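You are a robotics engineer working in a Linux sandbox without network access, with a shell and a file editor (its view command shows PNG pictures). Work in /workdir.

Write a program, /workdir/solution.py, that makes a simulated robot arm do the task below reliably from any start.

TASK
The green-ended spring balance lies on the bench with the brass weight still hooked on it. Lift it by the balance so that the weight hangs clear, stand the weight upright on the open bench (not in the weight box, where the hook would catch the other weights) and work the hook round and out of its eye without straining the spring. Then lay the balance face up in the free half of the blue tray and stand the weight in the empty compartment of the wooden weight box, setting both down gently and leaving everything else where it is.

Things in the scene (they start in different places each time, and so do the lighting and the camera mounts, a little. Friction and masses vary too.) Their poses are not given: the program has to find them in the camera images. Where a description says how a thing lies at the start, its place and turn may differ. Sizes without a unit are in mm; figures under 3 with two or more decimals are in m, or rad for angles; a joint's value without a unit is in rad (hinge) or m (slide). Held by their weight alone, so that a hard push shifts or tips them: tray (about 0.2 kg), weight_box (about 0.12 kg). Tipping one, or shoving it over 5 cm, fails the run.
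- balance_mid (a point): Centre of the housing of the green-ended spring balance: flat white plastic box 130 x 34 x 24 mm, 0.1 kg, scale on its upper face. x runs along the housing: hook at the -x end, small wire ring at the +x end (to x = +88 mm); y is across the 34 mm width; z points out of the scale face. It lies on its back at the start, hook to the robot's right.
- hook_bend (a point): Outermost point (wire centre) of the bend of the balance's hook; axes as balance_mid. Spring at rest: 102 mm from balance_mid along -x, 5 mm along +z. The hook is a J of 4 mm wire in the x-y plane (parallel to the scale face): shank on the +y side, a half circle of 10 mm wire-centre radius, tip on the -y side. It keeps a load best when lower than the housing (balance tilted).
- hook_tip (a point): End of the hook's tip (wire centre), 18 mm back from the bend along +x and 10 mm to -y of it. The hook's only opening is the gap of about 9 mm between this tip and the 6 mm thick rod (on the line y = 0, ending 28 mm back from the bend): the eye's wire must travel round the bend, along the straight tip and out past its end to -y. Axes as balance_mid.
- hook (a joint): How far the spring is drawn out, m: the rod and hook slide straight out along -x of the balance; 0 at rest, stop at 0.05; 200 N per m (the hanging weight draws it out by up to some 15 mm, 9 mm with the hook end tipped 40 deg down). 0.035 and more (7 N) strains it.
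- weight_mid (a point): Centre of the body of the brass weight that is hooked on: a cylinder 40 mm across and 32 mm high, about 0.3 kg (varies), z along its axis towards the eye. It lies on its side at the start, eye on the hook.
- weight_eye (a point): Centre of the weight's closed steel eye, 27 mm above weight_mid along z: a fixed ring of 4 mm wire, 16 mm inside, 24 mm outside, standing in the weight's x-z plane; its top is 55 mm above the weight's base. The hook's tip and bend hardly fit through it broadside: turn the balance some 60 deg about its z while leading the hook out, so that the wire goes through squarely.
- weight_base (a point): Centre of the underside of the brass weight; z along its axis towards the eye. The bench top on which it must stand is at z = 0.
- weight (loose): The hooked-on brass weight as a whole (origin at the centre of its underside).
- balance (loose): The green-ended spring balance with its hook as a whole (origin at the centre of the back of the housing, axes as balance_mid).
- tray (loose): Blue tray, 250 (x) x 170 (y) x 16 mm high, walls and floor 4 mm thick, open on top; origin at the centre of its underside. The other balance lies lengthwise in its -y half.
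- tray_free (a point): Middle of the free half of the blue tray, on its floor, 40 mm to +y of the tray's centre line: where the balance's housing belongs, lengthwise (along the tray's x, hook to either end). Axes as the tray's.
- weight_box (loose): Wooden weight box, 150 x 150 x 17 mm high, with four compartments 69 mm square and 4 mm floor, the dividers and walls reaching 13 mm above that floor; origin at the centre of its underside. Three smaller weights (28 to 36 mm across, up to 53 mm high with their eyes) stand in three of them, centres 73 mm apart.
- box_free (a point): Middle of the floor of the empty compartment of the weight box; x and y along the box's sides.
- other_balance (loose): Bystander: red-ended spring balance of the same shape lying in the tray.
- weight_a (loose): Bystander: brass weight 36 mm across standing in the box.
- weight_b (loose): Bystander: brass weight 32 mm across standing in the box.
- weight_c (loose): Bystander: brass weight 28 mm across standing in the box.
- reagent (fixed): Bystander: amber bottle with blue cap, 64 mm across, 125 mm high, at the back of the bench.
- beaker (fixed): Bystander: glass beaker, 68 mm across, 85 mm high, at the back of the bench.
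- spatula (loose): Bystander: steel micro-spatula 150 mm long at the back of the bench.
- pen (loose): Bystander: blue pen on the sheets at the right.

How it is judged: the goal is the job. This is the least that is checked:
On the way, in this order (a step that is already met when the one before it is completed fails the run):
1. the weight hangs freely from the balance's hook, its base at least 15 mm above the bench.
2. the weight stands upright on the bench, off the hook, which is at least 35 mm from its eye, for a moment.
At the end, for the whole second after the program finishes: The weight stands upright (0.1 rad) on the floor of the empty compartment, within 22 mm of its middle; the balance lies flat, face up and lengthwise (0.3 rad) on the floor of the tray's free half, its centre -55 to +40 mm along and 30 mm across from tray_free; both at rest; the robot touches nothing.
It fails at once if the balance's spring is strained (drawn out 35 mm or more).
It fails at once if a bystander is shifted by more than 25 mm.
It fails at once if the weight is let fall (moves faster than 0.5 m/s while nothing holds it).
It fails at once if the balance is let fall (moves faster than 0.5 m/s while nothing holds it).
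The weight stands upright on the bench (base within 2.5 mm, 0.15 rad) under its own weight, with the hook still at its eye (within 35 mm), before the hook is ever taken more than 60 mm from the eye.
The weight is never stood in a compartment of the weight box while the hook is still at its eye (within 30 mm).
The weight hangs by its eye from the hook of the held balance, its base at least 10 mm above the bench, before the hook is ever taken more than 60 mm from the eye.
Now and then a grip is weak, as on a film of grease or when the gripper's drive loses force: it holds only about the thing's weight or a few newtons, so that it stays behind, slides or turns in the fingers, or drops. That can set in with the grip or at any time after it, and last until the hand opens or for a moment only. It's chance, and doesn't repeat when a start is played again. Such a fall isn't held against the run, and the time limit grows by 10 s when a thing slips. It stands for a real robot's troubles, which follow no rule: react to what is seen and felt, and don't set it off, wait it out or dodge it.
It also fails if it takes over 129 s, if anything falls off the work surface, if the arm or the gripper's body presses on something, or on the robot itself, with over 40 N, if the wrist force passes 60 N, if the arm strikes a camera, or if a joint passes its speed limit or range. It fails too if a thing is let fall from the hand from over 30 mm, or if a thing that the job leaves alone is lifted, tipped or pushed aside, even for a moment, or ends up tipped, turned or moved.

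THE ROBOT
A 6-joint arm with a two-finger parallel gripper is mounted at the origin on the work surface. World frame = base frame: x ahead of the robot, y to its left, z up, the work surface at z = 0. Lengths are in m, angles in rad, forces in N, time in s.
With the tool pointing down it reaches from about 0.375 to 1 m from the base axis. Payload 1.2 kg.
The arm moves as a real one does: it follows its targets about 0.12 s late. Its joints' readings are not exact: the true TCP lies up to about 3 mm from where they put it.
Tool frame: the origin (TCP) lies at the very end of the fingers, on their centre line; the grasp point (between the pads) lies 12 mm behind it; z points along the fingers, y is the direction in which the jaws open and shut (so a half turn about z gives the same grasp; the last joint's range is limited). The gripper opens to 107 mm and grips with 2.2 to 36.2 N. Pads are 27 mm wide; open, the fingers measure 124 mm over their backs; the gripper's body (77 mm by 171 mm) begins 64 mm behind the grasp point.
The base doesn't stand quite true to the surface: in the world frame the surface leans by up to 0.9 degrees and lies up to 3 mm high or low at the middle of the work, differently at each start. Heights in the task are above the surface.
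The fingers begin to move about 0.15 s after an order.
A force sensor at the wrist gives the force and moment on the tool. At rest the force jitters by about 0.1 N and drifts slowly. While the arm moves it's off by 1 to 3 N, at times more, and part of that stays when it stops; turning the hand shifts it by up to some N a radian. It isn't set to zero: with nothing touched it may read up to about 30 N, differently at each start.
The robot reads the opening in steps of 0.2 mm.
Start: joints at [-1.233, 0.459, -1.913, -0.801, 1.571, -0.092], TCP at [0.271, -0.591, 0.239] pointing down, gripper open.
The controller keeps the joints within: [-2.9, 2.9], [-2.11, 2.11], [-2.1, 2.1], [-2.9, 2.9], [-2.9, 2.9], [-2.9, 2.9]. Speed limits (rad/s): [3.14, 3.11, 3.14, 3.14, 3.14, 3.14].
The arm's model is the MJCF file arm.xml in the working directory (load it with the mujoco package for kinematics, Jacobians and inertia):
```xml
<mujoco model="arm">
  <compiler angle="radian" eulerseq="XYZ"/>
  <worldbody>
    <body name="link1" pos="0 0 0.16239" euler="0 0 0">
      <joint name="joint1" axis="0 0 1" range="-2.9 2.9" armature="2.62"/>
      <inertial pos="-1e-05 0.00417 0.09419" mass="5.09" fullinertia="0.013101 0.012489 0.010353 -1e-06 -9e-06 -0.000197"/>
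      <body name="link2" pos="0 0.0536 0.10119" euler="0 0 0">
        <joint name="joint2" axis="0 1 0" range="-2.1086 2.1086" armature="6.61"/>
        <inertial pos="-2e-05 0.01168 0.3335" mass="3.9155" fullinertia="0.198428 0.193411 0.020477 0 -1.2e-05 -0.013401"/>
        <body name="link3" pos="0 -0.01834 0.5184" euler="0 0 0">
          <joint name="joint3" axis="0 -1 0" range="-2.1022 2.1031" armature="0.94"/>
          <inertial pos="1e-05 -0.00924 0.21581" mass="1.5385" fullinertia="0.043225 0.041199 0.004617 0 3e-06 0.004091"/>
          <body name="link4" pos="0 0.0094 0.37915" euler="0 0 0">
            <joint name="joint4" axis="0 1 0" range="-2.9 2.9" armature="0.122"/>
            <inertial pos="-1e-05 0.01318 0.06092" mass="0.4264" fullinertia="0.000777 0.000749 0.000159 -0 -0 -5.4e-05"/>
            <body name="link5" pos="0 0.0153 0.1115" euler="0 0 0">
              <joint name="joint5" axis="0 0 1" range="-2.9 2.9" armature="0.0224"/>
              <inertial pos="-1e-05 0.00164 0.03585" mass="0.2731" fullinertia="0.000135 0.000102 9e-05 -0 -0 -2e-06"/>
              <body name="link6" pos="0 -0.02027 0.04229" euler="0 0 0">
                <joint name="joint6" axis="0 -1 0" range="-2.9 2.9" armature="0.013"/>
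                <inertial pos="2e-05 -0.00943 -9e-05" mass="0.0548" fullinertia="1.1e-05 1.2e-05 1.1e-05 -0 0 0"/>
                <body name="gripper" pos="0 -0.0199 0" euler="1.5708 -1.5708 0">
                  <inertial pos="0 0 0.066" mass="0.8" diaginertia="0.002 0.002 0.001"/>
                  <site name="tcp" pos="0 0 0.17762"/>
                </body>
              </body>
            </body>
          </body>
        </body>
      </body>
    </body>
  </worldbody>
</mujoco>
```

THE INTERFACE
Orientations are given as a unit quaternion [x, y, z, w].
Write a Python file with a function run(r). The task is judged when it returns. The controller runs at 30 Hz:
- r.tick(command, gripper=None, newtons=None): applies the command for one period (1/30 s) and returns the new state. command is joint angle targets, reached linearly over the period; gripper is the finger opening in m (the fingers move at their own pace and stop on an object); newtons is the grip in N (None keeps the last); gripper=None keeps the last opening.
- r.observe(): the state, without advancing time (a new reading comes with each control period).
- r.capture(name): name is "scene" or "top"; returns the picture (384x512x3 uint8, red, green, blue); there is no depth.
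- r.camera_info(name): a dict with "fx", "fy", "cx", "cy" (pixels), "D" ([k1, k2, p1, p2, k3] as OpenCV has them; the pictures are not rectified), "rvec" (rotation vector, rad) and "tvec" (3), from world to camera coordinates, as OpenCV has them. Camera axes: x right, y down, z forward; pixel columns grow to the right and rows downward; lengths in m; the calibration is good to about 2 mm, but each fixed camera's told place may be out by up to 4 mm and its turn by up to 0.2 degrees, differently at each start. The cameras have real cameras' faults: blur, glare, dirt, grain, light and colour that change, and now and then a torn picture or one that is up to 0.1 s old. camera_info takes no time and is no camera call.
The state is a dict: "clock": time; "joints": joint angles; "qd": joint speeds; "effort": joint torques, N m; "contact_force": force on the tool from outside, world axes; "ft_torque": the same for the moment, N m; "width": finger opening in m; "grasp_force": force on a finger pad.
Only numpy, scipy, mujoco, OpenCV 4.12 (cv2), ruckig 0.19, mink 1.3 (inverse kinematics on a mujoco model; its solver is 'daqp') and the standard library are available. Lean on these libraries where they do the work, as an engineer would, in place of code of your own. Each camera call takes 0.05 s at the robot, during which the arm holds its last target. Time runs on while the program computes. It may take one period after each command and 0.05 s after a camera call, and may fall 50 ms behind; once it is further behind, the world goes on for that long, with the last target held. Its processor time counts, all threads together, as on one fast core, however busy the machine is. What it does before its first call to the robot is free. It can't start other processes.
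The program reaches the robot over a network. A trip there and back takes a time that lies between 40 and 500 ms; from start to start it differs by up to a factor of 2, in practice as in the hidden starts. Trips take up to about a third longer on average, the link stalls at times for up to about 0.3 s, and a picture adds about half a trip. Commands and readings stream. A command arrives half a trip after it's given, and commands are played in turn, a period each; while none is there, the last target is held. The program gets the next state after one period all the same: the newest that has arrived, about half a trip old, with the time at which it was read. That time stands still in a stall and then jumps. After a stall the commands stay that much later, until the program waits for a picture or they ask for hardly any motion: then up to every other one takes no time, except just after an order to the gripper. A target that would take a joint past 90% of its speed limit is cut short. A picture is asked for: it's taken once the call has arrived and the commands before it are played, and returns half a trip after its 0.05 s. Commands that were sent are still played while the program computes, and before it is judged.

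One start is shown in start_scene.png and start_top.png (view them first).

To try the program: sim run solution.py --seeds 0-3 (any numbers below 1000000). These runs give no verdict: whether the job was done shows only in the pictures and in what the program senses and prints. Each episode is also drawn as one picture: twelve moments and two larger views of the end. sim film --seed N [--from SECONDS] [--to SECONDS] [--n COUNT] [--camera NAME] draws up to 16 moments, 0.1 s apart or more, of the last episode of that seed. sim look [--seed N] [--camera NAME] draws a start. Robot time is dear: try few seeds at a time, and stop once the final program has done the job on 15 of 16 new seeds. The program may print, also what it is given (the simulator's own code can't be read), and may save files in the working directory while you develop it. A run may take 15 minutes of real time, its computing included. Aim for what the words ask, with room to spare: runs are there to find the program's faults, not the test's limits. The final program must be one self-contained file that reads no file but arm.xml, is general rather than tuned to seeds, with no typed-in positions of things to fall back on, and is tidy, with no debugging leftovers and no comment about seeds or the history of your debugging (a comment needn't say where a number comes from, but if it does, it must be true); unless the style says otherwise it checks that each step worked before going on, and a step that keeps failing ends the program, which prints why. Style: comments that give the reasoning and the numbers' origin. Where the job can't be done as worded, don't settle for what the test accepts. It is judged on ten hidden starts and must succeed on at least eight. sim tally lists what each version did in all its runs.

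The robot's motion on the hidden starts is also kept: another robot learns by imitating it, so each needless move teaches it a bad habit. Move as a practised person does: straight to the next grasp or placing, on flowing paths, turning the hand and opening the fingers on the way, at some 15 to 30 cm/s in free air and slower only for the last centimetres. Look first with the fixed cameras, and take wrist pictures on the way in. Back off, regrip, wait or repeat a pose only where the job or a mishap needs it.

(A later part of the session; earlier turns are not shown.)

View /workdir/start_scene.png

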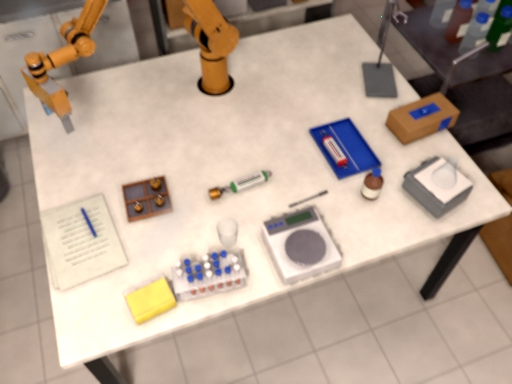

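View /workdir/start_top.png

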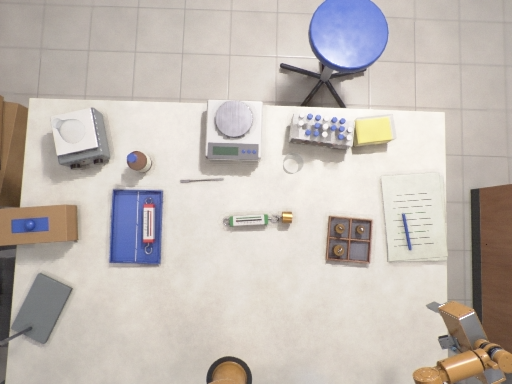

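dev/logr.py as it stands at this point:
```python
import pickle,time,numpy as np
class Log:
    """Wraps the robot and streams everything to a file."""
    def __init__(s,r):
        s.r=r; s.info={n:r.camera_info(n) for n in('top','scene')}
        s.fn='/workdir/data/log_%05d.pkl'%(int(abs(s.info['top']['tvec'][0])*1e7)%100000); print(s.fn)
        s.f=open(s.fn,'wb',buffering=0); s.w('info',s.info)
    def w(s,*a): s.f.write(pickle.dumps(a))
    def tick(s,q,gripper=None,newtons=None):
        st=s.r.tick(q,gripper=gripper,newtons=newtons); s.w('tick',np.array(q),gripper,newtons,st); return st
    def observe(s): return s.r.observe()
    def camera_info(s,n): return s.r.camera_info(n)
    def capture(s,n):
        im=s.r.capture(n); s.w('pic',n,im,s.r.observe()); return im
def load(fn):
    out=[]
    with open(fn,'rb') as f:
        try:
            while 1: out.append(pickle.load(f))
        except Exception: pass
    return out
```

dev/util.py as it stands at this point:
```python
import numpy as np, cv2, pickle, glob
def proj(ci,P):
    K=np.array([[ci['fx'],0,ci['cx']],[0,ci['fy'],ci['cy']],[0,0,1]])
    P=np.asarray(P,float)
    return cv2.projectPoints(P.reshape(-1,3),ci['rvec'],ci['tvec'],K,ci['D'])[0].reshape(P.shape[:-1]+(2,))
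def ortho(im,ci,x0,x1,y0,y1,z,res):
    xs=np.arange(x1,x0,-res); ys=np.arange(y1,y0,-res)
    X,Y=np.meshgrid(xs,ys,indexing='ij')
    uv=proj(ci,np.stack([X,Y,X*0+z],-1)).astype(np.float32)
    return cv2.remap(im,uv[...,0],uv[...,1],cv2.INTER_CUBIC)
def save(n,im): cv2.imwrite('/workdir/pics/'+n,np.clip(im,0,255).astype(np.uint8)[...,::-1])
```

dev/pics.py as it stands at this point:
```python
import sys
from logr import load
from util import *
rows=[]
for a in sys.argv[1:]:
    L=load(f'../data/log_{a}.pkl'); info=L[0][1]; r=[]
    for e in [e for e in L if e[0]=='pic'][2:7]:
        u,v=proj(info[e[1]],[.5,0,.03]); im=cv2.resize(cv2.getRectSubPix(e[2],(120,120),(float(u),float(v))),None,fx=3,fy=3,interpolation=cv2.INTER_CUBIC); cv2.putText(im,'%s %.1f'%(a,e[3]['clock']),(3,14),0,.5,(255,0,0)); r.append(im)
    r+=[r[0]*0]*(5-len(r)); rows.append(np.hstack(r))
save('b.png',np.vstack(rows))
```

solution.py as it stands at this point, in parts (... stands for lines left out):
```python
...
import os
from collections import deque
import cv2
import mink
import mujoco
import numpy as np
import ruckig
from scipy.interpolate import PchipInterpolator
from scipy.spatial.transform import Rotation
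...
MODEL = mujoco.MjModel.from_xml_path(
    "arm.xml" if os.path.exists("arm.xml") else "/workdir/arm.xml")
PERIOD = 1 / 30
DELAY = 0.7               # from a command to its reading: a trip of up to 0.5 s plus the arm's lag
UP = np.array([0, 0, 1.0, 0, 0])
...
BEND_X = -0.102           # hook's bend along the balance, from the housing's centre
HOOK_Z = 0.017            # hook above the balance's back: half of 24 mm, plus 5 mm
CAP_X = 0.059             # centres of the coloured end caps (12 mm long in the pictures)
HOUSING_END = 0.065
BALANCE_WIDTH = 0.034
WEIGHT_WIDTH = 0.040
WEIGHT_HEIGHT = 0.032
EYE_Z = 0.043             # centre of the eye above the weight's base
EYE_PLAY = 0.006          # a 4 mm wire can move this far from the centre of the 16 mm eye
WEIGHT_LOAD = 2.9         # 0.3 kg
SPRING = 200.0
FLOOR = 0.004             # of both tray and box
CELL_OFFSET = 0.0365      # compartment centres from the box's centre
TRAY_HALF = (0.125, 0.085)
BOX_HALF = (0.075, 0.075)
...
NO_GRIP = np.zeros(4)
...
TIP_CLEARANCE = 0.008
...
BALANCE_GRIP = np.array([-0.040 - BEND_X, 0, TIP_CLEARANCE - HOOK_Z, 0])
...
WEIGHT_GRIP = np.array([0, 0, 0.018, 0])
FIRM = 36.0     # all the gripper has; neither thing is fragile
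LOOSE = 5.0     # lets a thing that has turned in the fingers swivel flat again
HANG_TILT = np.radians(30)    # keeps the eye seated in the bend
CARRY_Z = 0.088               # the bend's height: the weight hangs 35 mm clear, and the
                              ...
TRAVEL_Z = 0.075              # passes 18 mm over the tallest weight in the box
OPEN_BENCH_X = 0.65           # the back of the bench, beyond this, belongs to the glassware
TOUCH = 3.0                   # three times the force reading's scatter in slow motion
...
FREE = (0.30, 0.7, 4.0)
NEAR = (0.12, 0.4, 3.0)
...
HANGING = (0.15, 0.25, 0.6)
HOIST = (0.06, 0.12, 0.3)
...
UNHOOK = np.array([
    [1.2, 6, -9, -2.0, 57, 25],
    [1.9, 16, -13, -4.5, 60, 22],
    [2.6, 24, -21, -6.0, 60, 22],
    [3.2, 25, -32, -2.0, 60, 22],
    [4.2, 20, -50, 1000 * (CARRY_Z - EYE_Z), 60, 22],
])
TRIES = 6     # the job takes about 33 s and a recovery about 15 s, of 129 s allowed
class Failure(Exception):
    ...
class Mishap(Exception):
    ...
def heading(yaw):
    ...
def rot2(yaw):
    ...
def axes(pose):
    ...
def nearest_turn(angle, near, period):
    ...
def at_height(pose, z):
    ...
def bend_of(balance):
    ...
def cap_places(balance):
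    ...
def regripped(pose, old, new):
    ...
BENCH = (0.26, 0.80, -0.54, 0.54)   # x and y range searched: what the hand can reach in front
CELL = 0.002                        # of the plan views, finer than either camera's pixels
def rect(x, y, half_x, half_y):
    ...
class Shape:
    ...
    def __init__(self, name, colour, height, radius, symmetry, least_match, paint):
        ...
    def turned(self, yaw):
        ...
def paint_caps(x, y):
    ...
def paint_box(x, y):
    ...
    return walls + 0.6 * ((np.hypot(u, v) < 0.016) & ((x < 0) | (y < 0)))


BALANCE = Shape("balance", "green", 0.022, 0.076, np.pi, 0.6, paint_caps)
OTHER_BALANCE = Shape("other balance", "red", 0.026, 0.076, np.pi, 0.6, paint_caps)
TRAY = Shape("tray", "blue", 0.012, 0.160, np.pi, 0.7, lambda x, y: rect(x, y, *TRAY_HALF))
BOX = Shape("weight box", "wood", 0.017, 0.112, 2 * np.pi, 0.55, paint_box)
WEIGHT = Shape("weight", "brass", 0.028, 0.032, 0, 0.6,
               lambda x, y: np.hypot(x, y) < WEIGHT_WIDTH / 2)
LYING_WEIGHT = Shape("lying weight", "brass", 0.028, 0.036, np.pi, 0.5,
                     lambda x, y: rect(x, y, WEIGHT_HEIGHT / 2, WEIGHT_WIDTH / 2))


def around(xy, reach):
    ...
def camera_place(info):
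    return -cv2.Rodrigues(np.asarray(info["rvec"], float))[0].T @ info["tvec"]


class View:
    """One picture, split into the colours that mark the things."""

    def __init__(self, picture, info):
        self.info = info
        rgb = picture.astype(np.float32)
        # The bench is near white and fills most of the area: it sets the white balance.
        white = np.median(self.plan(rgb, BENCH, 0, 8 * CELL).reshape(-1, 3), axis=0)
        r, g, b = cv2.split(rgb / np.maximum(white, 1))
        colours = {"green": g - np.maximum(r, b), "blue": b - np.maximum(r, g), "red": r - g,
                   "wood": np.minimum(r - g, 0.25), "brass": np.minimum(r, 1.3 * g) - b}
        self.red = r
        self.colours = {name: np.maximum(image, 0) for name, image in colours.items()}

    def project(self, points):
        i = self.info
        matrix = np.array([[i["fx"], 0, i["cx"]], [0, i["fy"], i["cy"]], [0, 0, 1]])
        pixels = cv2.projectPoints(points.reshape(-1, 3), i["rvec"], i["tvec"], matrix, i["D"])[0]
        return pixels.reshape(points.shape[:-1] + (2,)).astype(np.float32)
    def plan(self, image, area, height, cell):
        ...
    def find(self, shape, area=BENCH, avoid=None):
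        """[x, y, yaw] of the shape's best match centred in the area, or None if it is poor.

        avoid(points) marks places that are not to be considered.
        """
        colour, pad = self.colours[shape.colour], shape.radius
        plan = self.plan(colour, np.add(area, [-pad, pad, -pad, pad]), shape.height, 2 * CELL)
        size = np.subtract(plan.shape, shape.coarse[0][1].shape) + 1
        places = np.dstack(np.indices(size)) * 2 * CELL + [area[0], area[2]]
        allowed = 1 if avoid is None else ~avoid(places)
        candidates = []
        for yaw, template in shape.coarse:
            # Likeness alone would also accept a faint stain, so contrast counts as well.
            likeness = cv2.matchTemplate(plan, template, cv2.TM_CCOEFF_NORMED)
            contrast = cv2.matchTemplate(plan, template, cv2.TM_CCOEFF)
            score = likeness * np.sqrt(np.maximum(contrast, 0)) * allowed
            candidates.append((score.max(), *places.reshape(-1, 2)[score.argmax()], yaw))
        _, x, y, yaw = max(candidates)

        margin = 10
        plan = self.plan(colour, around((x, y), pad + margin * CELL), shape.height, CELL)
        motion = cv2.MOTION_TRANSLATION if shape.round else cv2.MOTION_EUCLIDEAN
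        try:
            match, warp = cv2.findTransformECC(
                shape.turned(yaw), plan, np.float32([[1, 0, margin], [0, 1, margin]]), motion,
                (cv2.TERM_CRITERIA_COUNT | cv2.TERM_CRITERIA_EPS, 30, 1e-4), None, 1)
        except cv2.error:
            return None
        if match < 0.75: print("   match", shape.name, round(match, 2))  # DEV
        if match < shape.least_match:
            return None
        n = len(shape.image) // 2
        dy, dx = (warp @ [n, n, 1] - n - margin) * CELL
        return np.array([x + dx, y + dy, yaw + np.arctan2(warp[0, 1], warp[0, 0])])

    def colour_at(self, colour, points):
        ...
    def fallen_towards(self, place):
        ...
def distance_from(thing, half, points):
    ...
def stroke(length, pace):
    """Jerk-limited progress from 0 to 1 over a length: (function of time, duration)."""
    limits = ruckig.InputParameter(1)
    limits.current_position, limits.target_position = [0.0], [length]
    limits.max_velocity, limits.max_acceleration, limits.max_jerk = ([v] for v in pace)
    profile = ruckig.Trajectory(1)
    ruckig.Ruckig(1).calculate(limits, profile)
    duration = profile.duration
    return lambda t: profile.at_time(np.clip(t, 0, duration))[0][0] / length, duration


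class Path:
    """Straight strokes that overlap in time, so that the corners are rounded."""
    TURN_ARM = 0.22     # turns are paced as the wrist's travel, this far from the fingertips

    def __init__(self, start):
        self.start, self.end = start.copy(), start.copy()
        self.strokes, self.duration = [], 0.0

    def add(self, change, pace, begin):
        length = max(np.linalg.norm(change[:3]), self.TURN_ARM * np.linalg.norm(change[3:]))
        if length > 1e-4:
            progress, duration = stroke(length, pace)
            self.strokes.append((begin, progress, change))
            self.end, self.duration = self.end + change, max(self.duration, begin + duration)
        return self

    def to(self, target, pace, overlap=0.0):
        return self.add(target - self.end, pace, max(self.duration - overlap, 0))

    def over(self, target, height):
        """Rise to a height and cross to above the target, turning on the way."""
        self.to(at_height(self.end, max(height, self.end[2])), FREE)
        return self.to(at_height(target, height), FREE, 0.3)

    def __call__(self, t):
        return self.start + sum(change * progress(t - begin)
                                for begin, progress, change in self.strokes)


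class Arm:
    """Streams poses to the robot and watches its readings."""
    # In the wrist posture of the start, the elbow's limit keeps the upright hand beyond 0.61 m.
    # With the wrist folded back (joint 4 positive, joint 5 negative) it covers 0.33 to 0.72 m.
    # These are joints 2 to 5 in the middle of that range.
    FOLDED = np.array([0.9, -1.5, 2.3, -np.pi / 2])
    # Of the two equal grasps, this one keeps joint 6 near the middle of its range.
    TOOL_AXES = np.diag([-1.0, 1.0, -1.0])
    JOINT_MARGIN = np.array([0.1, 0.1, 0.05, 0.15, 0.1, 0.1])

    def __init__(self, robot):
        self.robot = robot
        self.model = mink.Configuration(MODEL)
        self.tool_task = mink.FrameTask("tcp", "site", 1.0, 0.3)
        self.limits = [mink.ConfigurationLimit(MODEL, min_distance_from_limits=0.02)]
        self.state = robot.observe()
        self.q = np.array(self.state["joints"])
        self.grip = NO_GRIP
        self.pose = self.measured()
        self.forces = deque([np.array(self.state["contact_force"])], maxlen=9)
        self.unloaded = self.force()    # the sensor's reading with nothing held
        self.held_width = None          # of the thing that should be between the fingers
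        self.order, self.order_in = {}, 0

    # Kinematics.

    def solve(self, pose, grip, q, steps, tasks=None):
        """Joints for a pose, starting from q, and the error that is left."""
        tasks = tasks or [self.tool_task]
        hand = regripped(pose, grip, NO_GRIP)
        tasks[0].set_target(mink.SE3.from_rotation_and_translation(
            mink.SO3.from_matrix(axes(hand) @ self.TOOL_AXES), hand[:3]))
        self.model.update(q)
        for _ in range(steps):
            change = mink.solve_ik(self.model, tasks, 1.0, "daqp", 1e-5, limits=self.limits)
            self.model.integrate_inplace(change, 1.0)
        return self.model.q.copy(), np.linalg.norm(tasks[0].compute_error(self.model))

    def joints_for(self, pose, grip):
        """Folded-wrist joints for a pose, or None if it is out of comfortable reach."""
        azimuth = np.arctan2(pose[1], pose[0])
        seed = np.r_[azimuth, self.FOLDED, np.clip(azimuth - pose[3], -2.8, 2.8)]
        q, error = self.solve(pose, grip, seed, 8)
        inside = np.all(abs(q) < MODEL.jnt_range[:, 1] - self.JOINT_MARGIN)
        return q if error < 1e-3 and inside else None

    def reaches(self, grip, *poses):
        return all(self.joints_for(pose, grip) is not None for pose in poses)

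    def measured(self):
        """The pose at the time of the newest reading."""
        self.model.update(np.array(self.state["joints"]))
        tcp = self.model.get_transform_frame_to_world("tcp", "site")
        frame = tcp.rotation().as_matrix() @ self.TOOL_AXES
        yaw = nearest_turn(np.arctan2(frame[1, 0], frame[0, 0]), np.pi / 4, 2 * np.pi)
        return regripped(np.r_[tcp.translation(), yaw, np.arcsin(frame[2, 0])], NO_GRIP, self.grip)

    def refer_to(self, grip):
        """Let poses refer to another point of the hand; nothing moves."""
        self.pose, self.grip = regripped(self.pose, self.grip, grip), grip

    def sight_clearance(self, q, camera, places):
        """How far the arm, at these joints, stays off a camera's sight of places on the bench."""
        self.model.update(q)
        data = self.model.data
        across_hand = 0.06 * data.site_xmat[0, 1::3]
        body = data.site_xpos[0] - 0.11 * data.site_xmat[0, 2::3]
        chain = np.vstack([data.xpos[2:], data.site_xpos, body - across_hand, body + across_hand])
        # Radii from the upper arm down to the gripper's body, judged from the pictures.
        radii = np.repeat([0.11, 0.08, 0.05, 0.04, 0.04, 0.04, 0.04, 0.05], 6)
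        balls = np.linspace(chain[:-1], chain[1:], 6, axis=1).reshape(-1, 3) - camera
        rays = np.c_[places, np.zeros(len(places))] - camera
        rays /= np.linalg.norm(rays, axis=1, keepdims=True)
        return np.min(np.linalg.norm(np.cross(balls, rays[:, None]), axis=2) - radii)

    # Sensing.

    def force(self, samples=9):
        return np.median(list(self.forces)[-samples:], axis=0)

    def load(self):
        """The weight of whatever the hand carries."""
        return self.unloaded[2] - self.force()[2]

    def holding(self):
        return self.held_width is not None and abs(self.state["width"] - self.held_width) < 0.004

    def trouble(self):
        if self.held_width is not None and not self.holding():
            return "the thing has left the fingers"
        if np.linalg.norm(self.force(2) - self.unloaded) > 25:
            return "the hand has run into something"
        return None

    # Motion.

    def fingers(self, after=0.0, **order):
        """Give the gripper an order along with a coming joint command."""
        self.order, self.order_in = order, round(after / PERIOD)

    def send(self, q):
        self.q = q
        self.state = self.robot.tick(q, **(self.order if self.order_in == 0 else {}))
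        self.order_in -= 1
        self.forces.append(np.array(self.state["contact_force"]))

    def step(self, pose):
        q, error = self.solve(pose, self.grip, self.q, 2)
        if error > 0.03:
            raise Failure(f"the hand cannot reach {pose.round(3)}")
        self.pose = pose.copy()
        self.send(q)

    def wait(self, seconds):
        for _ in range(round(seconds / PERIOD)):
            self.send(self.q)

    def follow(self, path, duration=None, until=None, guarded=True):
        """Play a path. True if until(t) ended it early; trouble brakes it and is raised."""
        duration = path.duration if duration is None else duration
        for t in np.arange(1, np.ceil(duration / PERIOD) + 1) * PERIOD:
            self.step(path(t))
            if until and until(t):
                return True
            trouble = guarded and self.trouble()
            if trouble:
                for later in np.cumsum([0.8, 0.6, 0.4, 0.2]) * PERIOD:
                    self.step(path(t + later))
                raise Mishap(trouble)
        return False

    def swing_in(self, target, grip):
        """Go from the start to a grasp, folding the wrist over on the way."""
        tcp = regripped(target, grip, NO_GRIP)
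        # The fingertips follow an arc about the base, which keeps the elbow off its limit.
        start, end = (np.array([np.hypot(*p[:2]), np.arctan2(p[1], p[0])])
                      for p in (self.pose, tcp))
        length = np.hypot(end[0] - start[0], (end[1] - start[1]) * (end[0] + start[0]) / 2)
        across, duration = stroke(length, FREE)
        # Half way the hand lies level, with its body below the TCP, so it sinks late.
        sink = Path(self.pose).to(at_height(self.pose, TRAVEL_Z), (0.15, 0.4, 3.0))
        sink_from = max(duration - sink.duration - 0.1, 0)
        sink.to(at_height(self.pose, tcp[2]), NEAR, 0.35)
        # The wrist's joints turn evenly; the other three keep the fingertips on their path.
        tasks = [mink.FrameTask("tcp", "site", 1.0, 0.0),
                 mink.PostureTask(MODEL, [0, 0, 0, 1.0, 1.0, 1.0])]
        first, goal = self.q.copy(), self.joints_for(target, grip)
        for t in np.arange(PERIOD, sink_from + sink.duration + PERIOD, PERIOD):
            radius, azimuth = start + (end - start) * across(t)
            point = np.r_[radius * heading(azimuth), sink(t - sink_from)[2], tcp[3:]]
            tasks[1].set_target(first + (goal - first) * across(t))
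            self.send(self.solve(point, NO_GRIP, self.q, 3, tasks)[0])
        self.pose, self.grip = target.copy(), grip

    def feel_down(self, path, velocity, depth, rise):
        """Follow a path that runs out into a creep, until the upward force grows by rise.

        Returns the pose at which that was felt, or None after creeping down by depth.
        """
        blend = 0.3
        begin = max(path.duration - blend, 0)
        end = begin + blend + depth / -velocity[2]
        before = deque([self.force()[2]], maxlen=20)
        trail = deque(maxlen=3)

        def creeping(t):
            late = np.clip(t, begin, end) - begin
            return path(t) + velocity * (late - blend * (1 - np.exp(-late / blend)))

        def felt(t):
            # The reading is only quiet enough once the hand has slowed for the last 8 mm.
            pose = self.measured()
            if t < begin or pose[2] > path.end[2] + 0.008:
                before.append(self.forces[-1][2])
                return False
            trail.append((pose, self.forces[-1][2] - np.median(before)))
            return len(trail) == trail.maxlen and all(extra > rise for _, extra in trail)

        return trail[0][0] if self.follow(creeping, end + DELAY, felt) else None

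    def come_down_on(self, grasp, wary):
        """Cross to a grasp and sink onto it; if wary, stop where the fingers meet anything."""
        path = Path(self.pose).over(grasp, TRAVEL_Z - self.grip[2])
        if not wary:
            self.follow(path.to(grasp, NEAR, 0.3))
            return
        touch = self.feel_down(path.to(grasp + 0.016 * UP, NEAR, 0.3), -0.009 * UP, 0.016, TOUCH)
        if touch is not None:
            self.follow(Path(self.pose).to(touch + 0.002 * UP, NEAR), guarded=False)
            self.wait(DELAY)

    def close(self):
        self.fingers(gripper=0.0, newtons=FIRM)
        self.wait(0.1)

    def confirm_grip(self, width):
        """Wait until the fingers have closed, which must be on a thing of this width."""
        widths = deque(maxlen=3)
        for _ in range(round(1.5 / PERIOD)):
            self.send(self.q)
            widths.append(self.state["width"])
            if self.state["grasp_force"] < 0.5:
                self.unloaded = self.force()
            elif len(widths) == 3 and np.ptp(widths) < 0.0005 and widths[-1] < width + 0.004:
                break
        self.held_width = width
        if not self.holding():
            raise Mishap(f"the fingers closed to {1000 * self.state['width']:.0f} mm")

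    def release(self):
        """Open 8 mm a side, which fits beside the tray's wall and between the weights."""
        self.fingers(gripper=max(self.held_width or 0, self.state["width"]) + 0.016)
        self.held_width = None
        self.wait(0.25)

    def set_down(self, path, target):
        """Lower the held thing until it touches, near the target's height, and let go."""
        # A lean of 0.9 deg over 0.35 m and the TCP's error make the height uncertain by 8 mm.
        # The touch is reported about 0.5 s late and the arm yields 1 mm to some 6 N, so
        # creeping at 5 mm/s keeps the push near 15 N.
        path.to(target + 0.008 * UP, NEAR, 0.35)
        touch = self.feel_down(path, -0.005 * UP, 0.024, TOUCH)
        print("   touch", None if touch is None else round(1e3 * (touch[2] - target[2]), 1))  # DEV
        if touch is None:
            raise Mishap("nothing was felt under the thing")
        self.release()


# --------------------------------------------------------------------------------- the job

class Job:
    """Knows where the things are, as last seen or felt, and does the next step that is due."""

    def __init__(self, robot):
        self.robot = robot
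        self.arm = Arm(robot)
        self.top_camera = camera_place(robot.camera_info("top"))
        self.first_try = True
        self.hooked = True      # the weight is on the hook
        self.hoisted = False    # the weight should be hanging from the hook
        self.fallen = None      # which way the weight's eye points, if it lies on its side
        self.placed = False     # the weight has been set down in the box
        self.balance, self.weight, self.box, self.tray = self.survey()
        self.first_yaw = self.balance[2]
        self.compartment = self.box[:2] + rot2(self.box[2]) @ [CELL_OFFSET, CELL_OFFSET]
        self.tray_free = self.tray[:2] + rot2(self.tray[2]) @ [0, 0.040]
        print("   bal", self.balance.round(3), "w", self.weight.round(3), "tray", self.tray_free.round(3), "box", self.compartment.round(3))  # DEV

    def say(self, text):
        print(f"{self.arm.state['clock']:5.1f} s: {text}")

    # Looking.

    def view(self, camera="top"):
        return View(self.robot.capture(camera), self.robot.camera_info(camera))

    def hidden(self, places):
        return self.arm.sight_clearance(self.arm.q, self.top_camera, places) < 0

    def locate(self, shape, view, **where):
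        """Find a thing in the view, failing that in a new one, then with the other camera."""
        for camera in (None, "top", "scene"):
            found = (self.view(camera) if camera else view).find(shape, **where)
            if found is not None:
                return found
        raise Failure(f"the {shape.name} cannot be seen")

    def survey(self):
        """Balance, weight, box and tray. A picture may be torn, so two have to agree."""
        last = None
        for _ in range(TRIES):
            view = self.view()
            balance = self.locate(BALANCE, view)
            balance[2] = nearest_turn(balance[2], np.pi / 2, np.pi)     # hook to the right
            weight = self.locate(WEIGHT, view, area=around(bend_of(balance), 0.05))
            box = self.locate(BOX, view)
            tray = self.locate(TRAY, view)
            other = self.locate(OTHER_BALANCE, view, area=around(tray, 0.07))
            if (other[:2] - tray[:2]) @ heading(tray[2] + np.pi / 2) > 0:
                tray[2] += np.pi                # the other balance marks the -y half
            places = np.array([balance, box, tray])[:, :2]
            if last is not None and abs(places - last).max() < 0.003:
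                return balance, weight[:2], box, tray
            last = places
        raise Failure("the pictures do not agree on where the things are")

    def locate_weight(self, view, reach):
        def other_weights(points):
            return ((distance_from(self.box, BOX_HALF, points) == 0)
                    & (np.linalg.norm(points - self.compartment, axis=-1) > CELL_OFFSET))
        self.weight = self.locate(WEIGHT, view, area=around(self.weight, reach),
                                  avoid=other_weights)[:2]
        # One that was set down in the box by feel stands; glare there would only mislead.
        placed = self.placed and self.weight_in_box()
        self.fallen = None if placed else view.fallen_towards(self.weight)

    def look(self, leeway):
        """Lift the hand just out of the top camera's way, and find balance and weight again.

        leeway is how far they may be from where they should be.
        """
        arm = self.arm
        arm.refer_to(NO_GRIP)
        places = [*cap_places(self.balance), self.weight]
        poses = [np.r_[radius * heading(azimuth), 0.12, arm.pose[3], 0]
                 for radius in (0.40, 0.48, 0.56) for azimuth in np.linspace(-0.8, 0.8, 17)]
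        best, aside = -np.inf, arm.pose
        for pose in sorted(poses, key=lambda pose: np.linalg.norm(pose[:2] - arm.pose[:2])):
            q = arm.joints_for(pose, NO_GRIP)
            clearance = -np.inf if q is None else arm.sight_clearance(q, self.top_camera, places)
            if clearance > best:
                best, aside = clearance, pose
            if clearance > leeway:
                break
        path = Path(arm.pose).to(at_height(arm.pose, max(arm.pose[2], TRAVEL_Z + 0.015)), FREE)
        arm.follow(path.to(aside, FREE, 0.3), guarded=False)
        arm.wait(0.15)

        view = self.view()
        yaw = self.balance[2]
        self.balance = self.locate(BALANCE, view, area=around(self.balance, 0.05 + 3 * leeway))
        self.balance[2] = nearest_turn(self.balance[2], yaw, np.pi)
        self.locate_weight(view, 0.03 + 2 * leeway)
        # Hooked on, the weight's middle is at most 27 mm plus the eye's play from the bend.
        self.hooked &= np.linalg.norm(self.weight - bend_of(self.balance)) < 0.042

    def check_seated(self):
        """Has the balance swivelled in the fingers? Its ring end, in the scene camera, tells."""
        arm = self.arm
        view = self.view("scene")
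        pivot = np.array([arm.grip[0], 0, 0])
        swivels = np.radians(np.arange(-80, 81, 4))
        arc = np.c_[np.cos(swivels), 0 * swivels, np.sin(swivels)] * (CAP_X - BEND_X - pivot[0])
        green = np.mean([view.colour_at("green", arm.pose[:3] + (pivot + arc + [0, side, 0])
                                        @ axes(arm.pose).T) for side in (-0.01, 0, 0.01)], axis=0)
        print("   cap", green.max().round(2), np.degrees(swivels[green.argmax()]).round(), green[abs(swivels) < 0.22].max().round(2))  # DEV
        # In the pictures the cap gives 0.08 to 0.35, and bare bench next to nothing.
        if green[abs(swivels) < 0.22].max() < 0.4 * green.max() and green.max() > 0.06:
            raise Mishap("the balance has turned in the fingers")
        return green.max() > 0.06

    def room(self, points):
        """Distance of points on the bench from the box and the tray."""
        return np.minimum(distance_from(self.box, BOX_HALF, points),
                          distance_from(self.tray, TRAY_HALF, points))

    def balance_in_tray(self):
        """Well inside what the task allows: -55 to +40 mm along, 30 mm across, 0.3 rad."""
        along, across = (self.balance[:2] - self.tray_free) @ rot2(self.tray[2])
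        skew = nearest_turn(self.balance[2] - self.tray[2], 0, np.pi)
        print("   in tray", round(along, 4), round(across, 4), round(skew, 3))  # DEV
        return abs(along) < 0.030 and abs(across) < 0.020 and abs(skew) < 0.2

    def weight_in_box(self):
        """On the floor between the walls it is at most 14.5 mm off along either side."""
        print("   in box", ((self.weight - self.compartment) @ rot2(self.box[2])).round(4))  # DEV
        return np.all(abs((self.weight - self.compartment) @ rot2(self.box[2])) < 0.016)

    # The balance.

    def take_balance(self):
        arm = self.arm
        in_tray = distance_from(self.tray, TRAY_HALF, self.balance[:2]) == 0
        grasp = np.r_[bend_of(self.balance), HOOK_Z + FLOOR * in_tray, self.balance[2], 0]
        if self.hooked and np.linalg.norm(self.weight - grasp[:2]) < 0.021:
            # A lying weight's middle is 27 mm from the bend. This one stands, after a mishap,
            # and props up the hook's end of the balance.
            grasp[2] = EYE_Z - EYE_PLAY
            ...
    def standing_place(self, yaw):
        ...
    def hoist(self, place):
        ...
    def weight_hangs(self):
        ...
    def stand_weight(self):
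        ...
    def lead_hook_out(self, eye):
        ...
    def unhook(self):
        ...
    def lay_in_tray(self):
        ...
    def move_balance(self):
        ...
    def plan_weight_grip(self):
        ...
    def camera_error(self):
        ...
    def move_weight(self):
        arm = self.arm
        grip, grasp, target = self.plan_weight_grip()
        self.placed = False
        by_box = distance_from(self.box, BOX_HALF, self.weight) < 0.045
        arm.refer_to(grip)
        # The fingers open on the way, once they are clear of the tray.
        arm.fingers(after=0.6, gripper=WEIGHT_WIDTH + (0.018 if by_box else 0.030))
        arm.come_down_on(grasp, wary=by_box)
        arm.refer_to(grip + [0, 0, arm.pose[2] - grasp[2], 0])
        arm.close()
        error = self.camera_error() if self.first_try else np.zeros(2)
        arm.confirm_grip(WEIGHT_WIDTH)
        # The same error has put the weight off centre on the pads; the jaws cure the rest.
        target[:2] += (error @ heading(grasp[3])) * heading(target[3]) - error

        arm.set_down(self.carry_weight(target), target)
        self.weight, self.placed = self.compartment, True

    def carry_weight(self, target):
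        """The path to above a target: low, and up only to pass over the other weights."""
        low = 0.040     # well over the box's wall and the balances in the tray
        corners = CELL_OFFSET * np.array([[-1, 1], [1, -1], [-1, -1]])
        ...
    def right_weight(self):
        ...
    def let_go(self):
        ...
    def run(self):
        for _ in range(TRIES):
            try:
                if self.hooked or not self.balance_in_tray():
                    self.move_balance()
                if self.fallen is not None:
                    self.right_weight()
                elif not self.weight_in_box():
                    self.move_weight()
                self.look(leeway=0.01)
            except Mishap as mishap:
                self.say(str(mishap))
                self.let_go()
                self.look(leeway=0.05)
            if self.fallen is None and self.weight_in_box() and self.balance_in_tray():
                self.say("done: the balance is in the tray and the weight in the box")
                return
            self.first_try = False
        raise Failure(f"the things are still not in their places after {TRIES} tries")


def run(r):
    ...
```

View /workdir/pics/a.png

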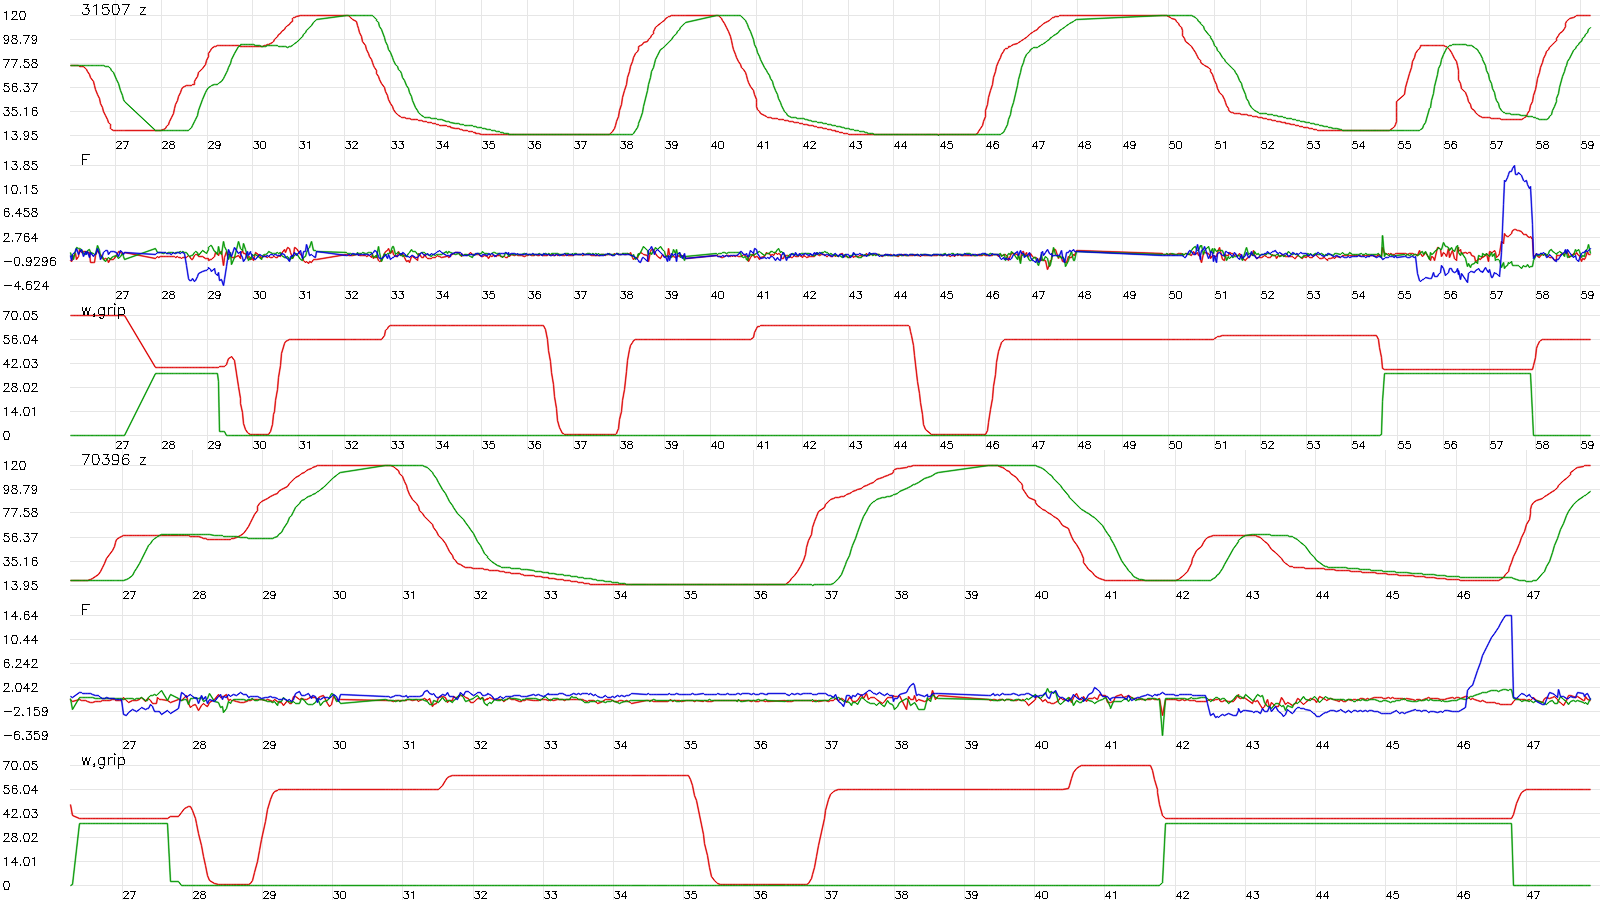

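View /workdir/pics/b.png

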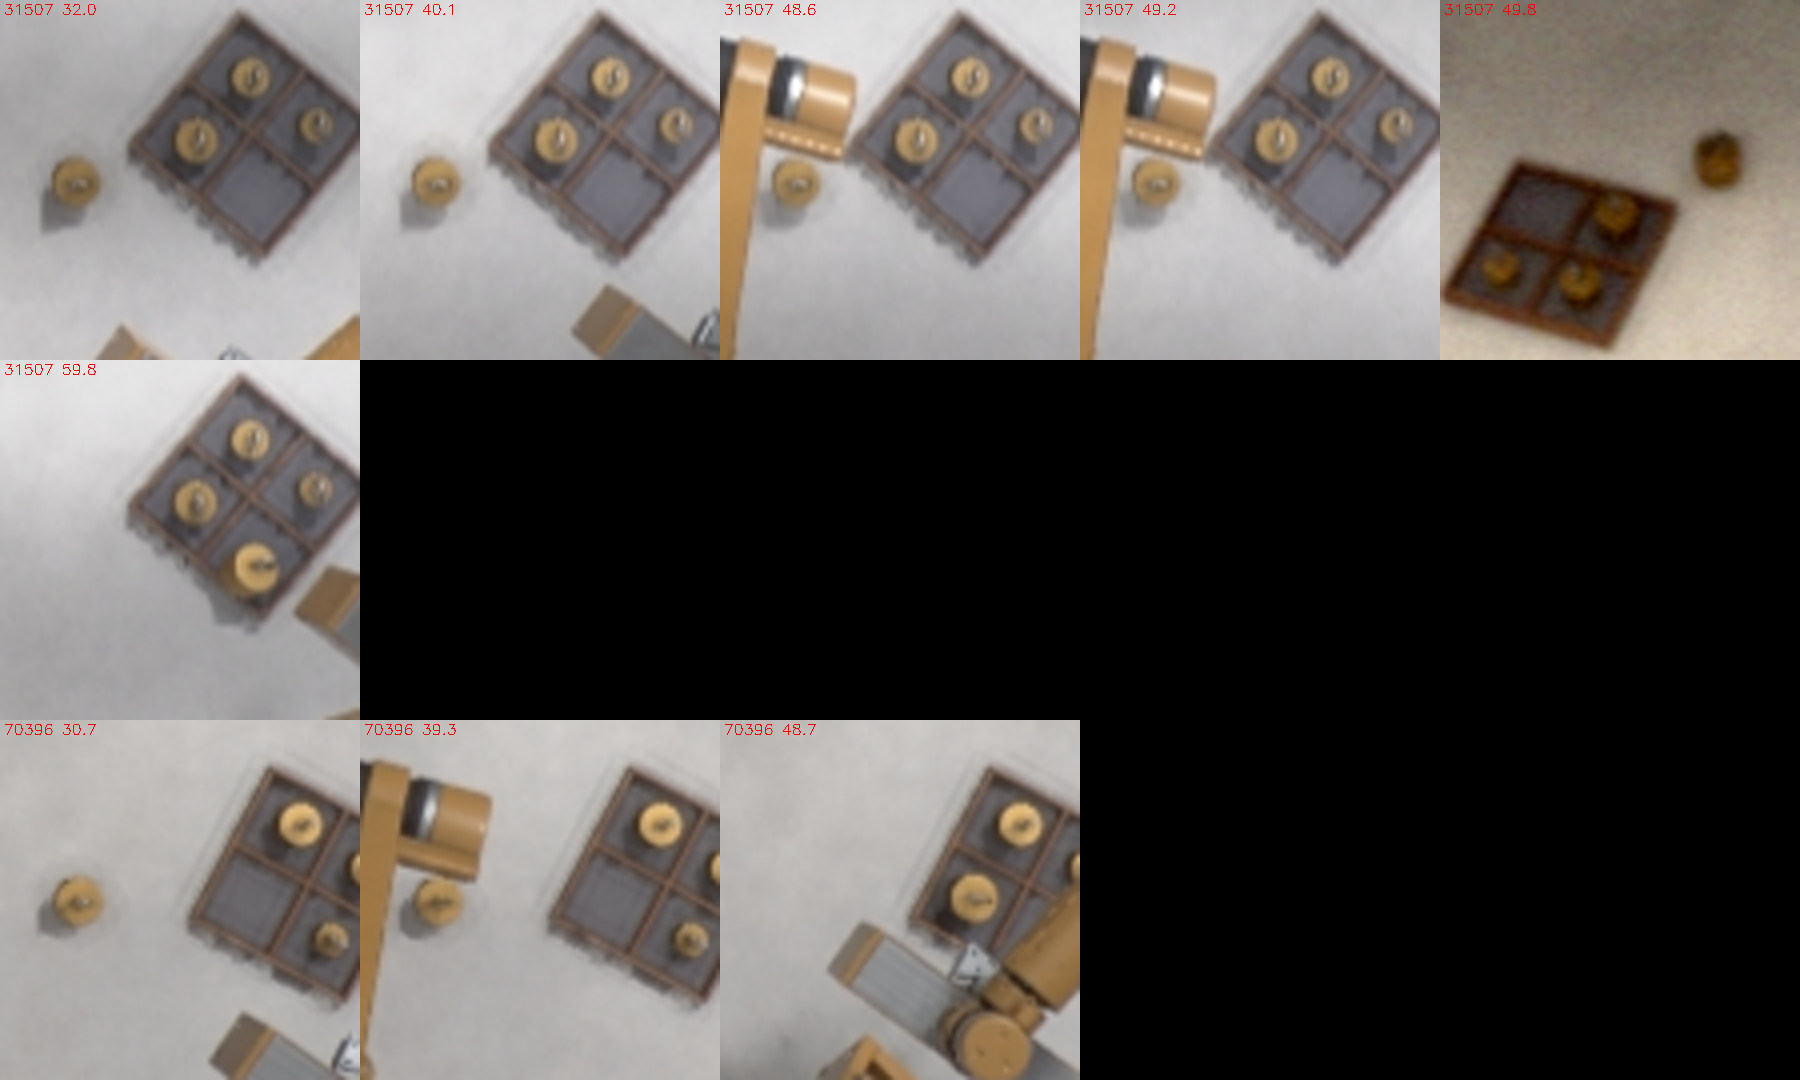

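```bash
cd /workdir; python - <<'E'
s=open('solution.py').read()
def rep(a,b):
    global s
    assert s.count(a)==1,a
    s=s.replace(a,b)
a=s.index("    def sight_clearance"); b=s.index("    # Sensing.")
s=s[:a]+'''    def outline(self, q):
        """Centres and radii of balls that cover the arm at these joints."""
        self.model.update(q)
        data = self.model.data
        across_hand = 0.06 * data.site_xmat[0, 1::3]
        body = data.site_xpos[0] - 0.11 * data.site_xmat[0, 2::3]
        chain = np.vstack([data.xpos[2:], data.site_xpos, body - across_hand, body + across_hand])
        # Radii from the upper arm down to the gripper's body, judged from the pictures.
        radii = np.repeat([0.13, 0.09, 0.05, 0.04, 0.04, 0.04, 0.04, 0.05], 8)
        return np.linspace(chain[:-1], chain[1:], 8, axis=1).reshape(-1, 3), radii

    def sight_clearance(self, q, camera, places):
        """How far the arm, at these joints, stays off a camera's sight of places on the bench."""
        centres, radii = self.outline(q)
        rays = np.c_[places, np.zeros(len(places))] - camera
        rays /= np.linalg.norm(rays, axis=1, keepdims=True)
        return np.min(np.linalg.norm(np.cross(centres - camera, rays[:, None]), axis=2) - radii)

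'''+s[b:]
rep('''    def __init__(self, picture, info):
''','''    def __init__(self, picture, info, arm_outline):
''')
rep('''for name, image in colours.items()}
''','''for name, image in colours.items()}
        # The arm is painted much the colour of brass, so it is blotted out.
        centres, radii = arm_outline
        sizes = info["fx"] * radii / np.linalg.norm(centres - camera_place(info), axis=1)
        for pixel, size in zip(np.clip(self.project(centres), -2000, 2000), sizes):
            cv2.circle(self.colours["brass"], pixel.astype(int).tolist(), int(size), 0, cv2.FILLED)
''')
rep('''        return View(self.robot.capture(camera), self.robot.camera_info(camera))''','''        return View(self.robot.capture(camera), self.robot.camera_info(camera),
                    self.arm.outline(self.arm.q))''')
rep("self.top_camera, places) < 0\n","self.top_camera, places) < WEIGHT_WIDTH / 2\n")
rep("if clearance > leeway:","if clearance > WEIGHT_WIDTH / 2 + leeway:")
rep("self.look(leeway=0.01)","self.look(leeway=0.005)")
rep("0.05 + 3 * leeway","0.06 + 3 * leeway"); rep("0.03 + 2 * leeway","0.04 + 2 * leeway")
rep('"brass", 0.028, 0.032, 0, 0.6,','"brass", 0.028, 0.032, 0, 0.75,')
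rep("if match < 0.75: print","if match < 0.85 and shape.round: print")
rep('''near the target's height, and let go."""''','''near the target's height, and let go.

        Returns how far above the target it touched.
        """''')
rep('''            raise Mishap("nothing was felt under the thing")
        self.release()
''','''            raise Mishap("nothing was felt under the thing")
        self.release()
        return touch[2] - target[2]
''')
rep('''        arm.set_down(self.carry_weight(target), target)
''','''        self.landed_high = arm.set_down(self.carry_weight(target), target) > 0.006
''')
rep('''has been set down in the box
''','''has been set down in the box
        self.landed_high = False
''')
a=s.index("    def weight_in_box"); b=s.index("    # The balance.")
s=s[:a]+'''    def weight_in_box(self):
        """On the floor between the walls it is at most 14.5 mm off along either side."""
        off = (self.weight - self.compartment) @ rot2(self.box[2])
        print("   in box", off.round(4))  # DEV
        # A weight caught on a wall touches early, and then leans in towards the middle.
        if self.landed_high and np.linalg.norm(off) > 0.008:
            return False
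        return np.all(abs(off) < 0.016)

'''+s[b:]
open('solution.py','w').write(s)
E
cd dev; cat > mask.py <<'E'
import sys; sys.path[:0]=['/workdir']
import solution as S, glob, numpy as np, cv2
from logr import load
from util import save
class R:
    def observe(s): return dict(joints=np.zeros(6),contact_force=np.zeros(3))
arm=S.Arm(R()); ims=[]
for a in ('31507','70396','13842','43574'):
    L=load(f'../data/log_{a}.pkl'); q=None
    for e in L[1:]:
        if e[0]=='tick': q=e[1]
        elif q is not None and e[1]=='top':
            v=S.View(e[2],L[0][1]['top'],arm.outline(q)); im=e[2]*.45; im[...,1]+=v.colours['brass']*400; ims.append(im[80:,:])
ims=ims[:20]; ims+=[ims[0]*0]*(-len(ims)%4); save('a.png',np.vstack([np.hstack(ims[i:i+4]) for i in range(0,len(ims),4)]))
E
python mask.py
```

View /workdir/pics/a.png

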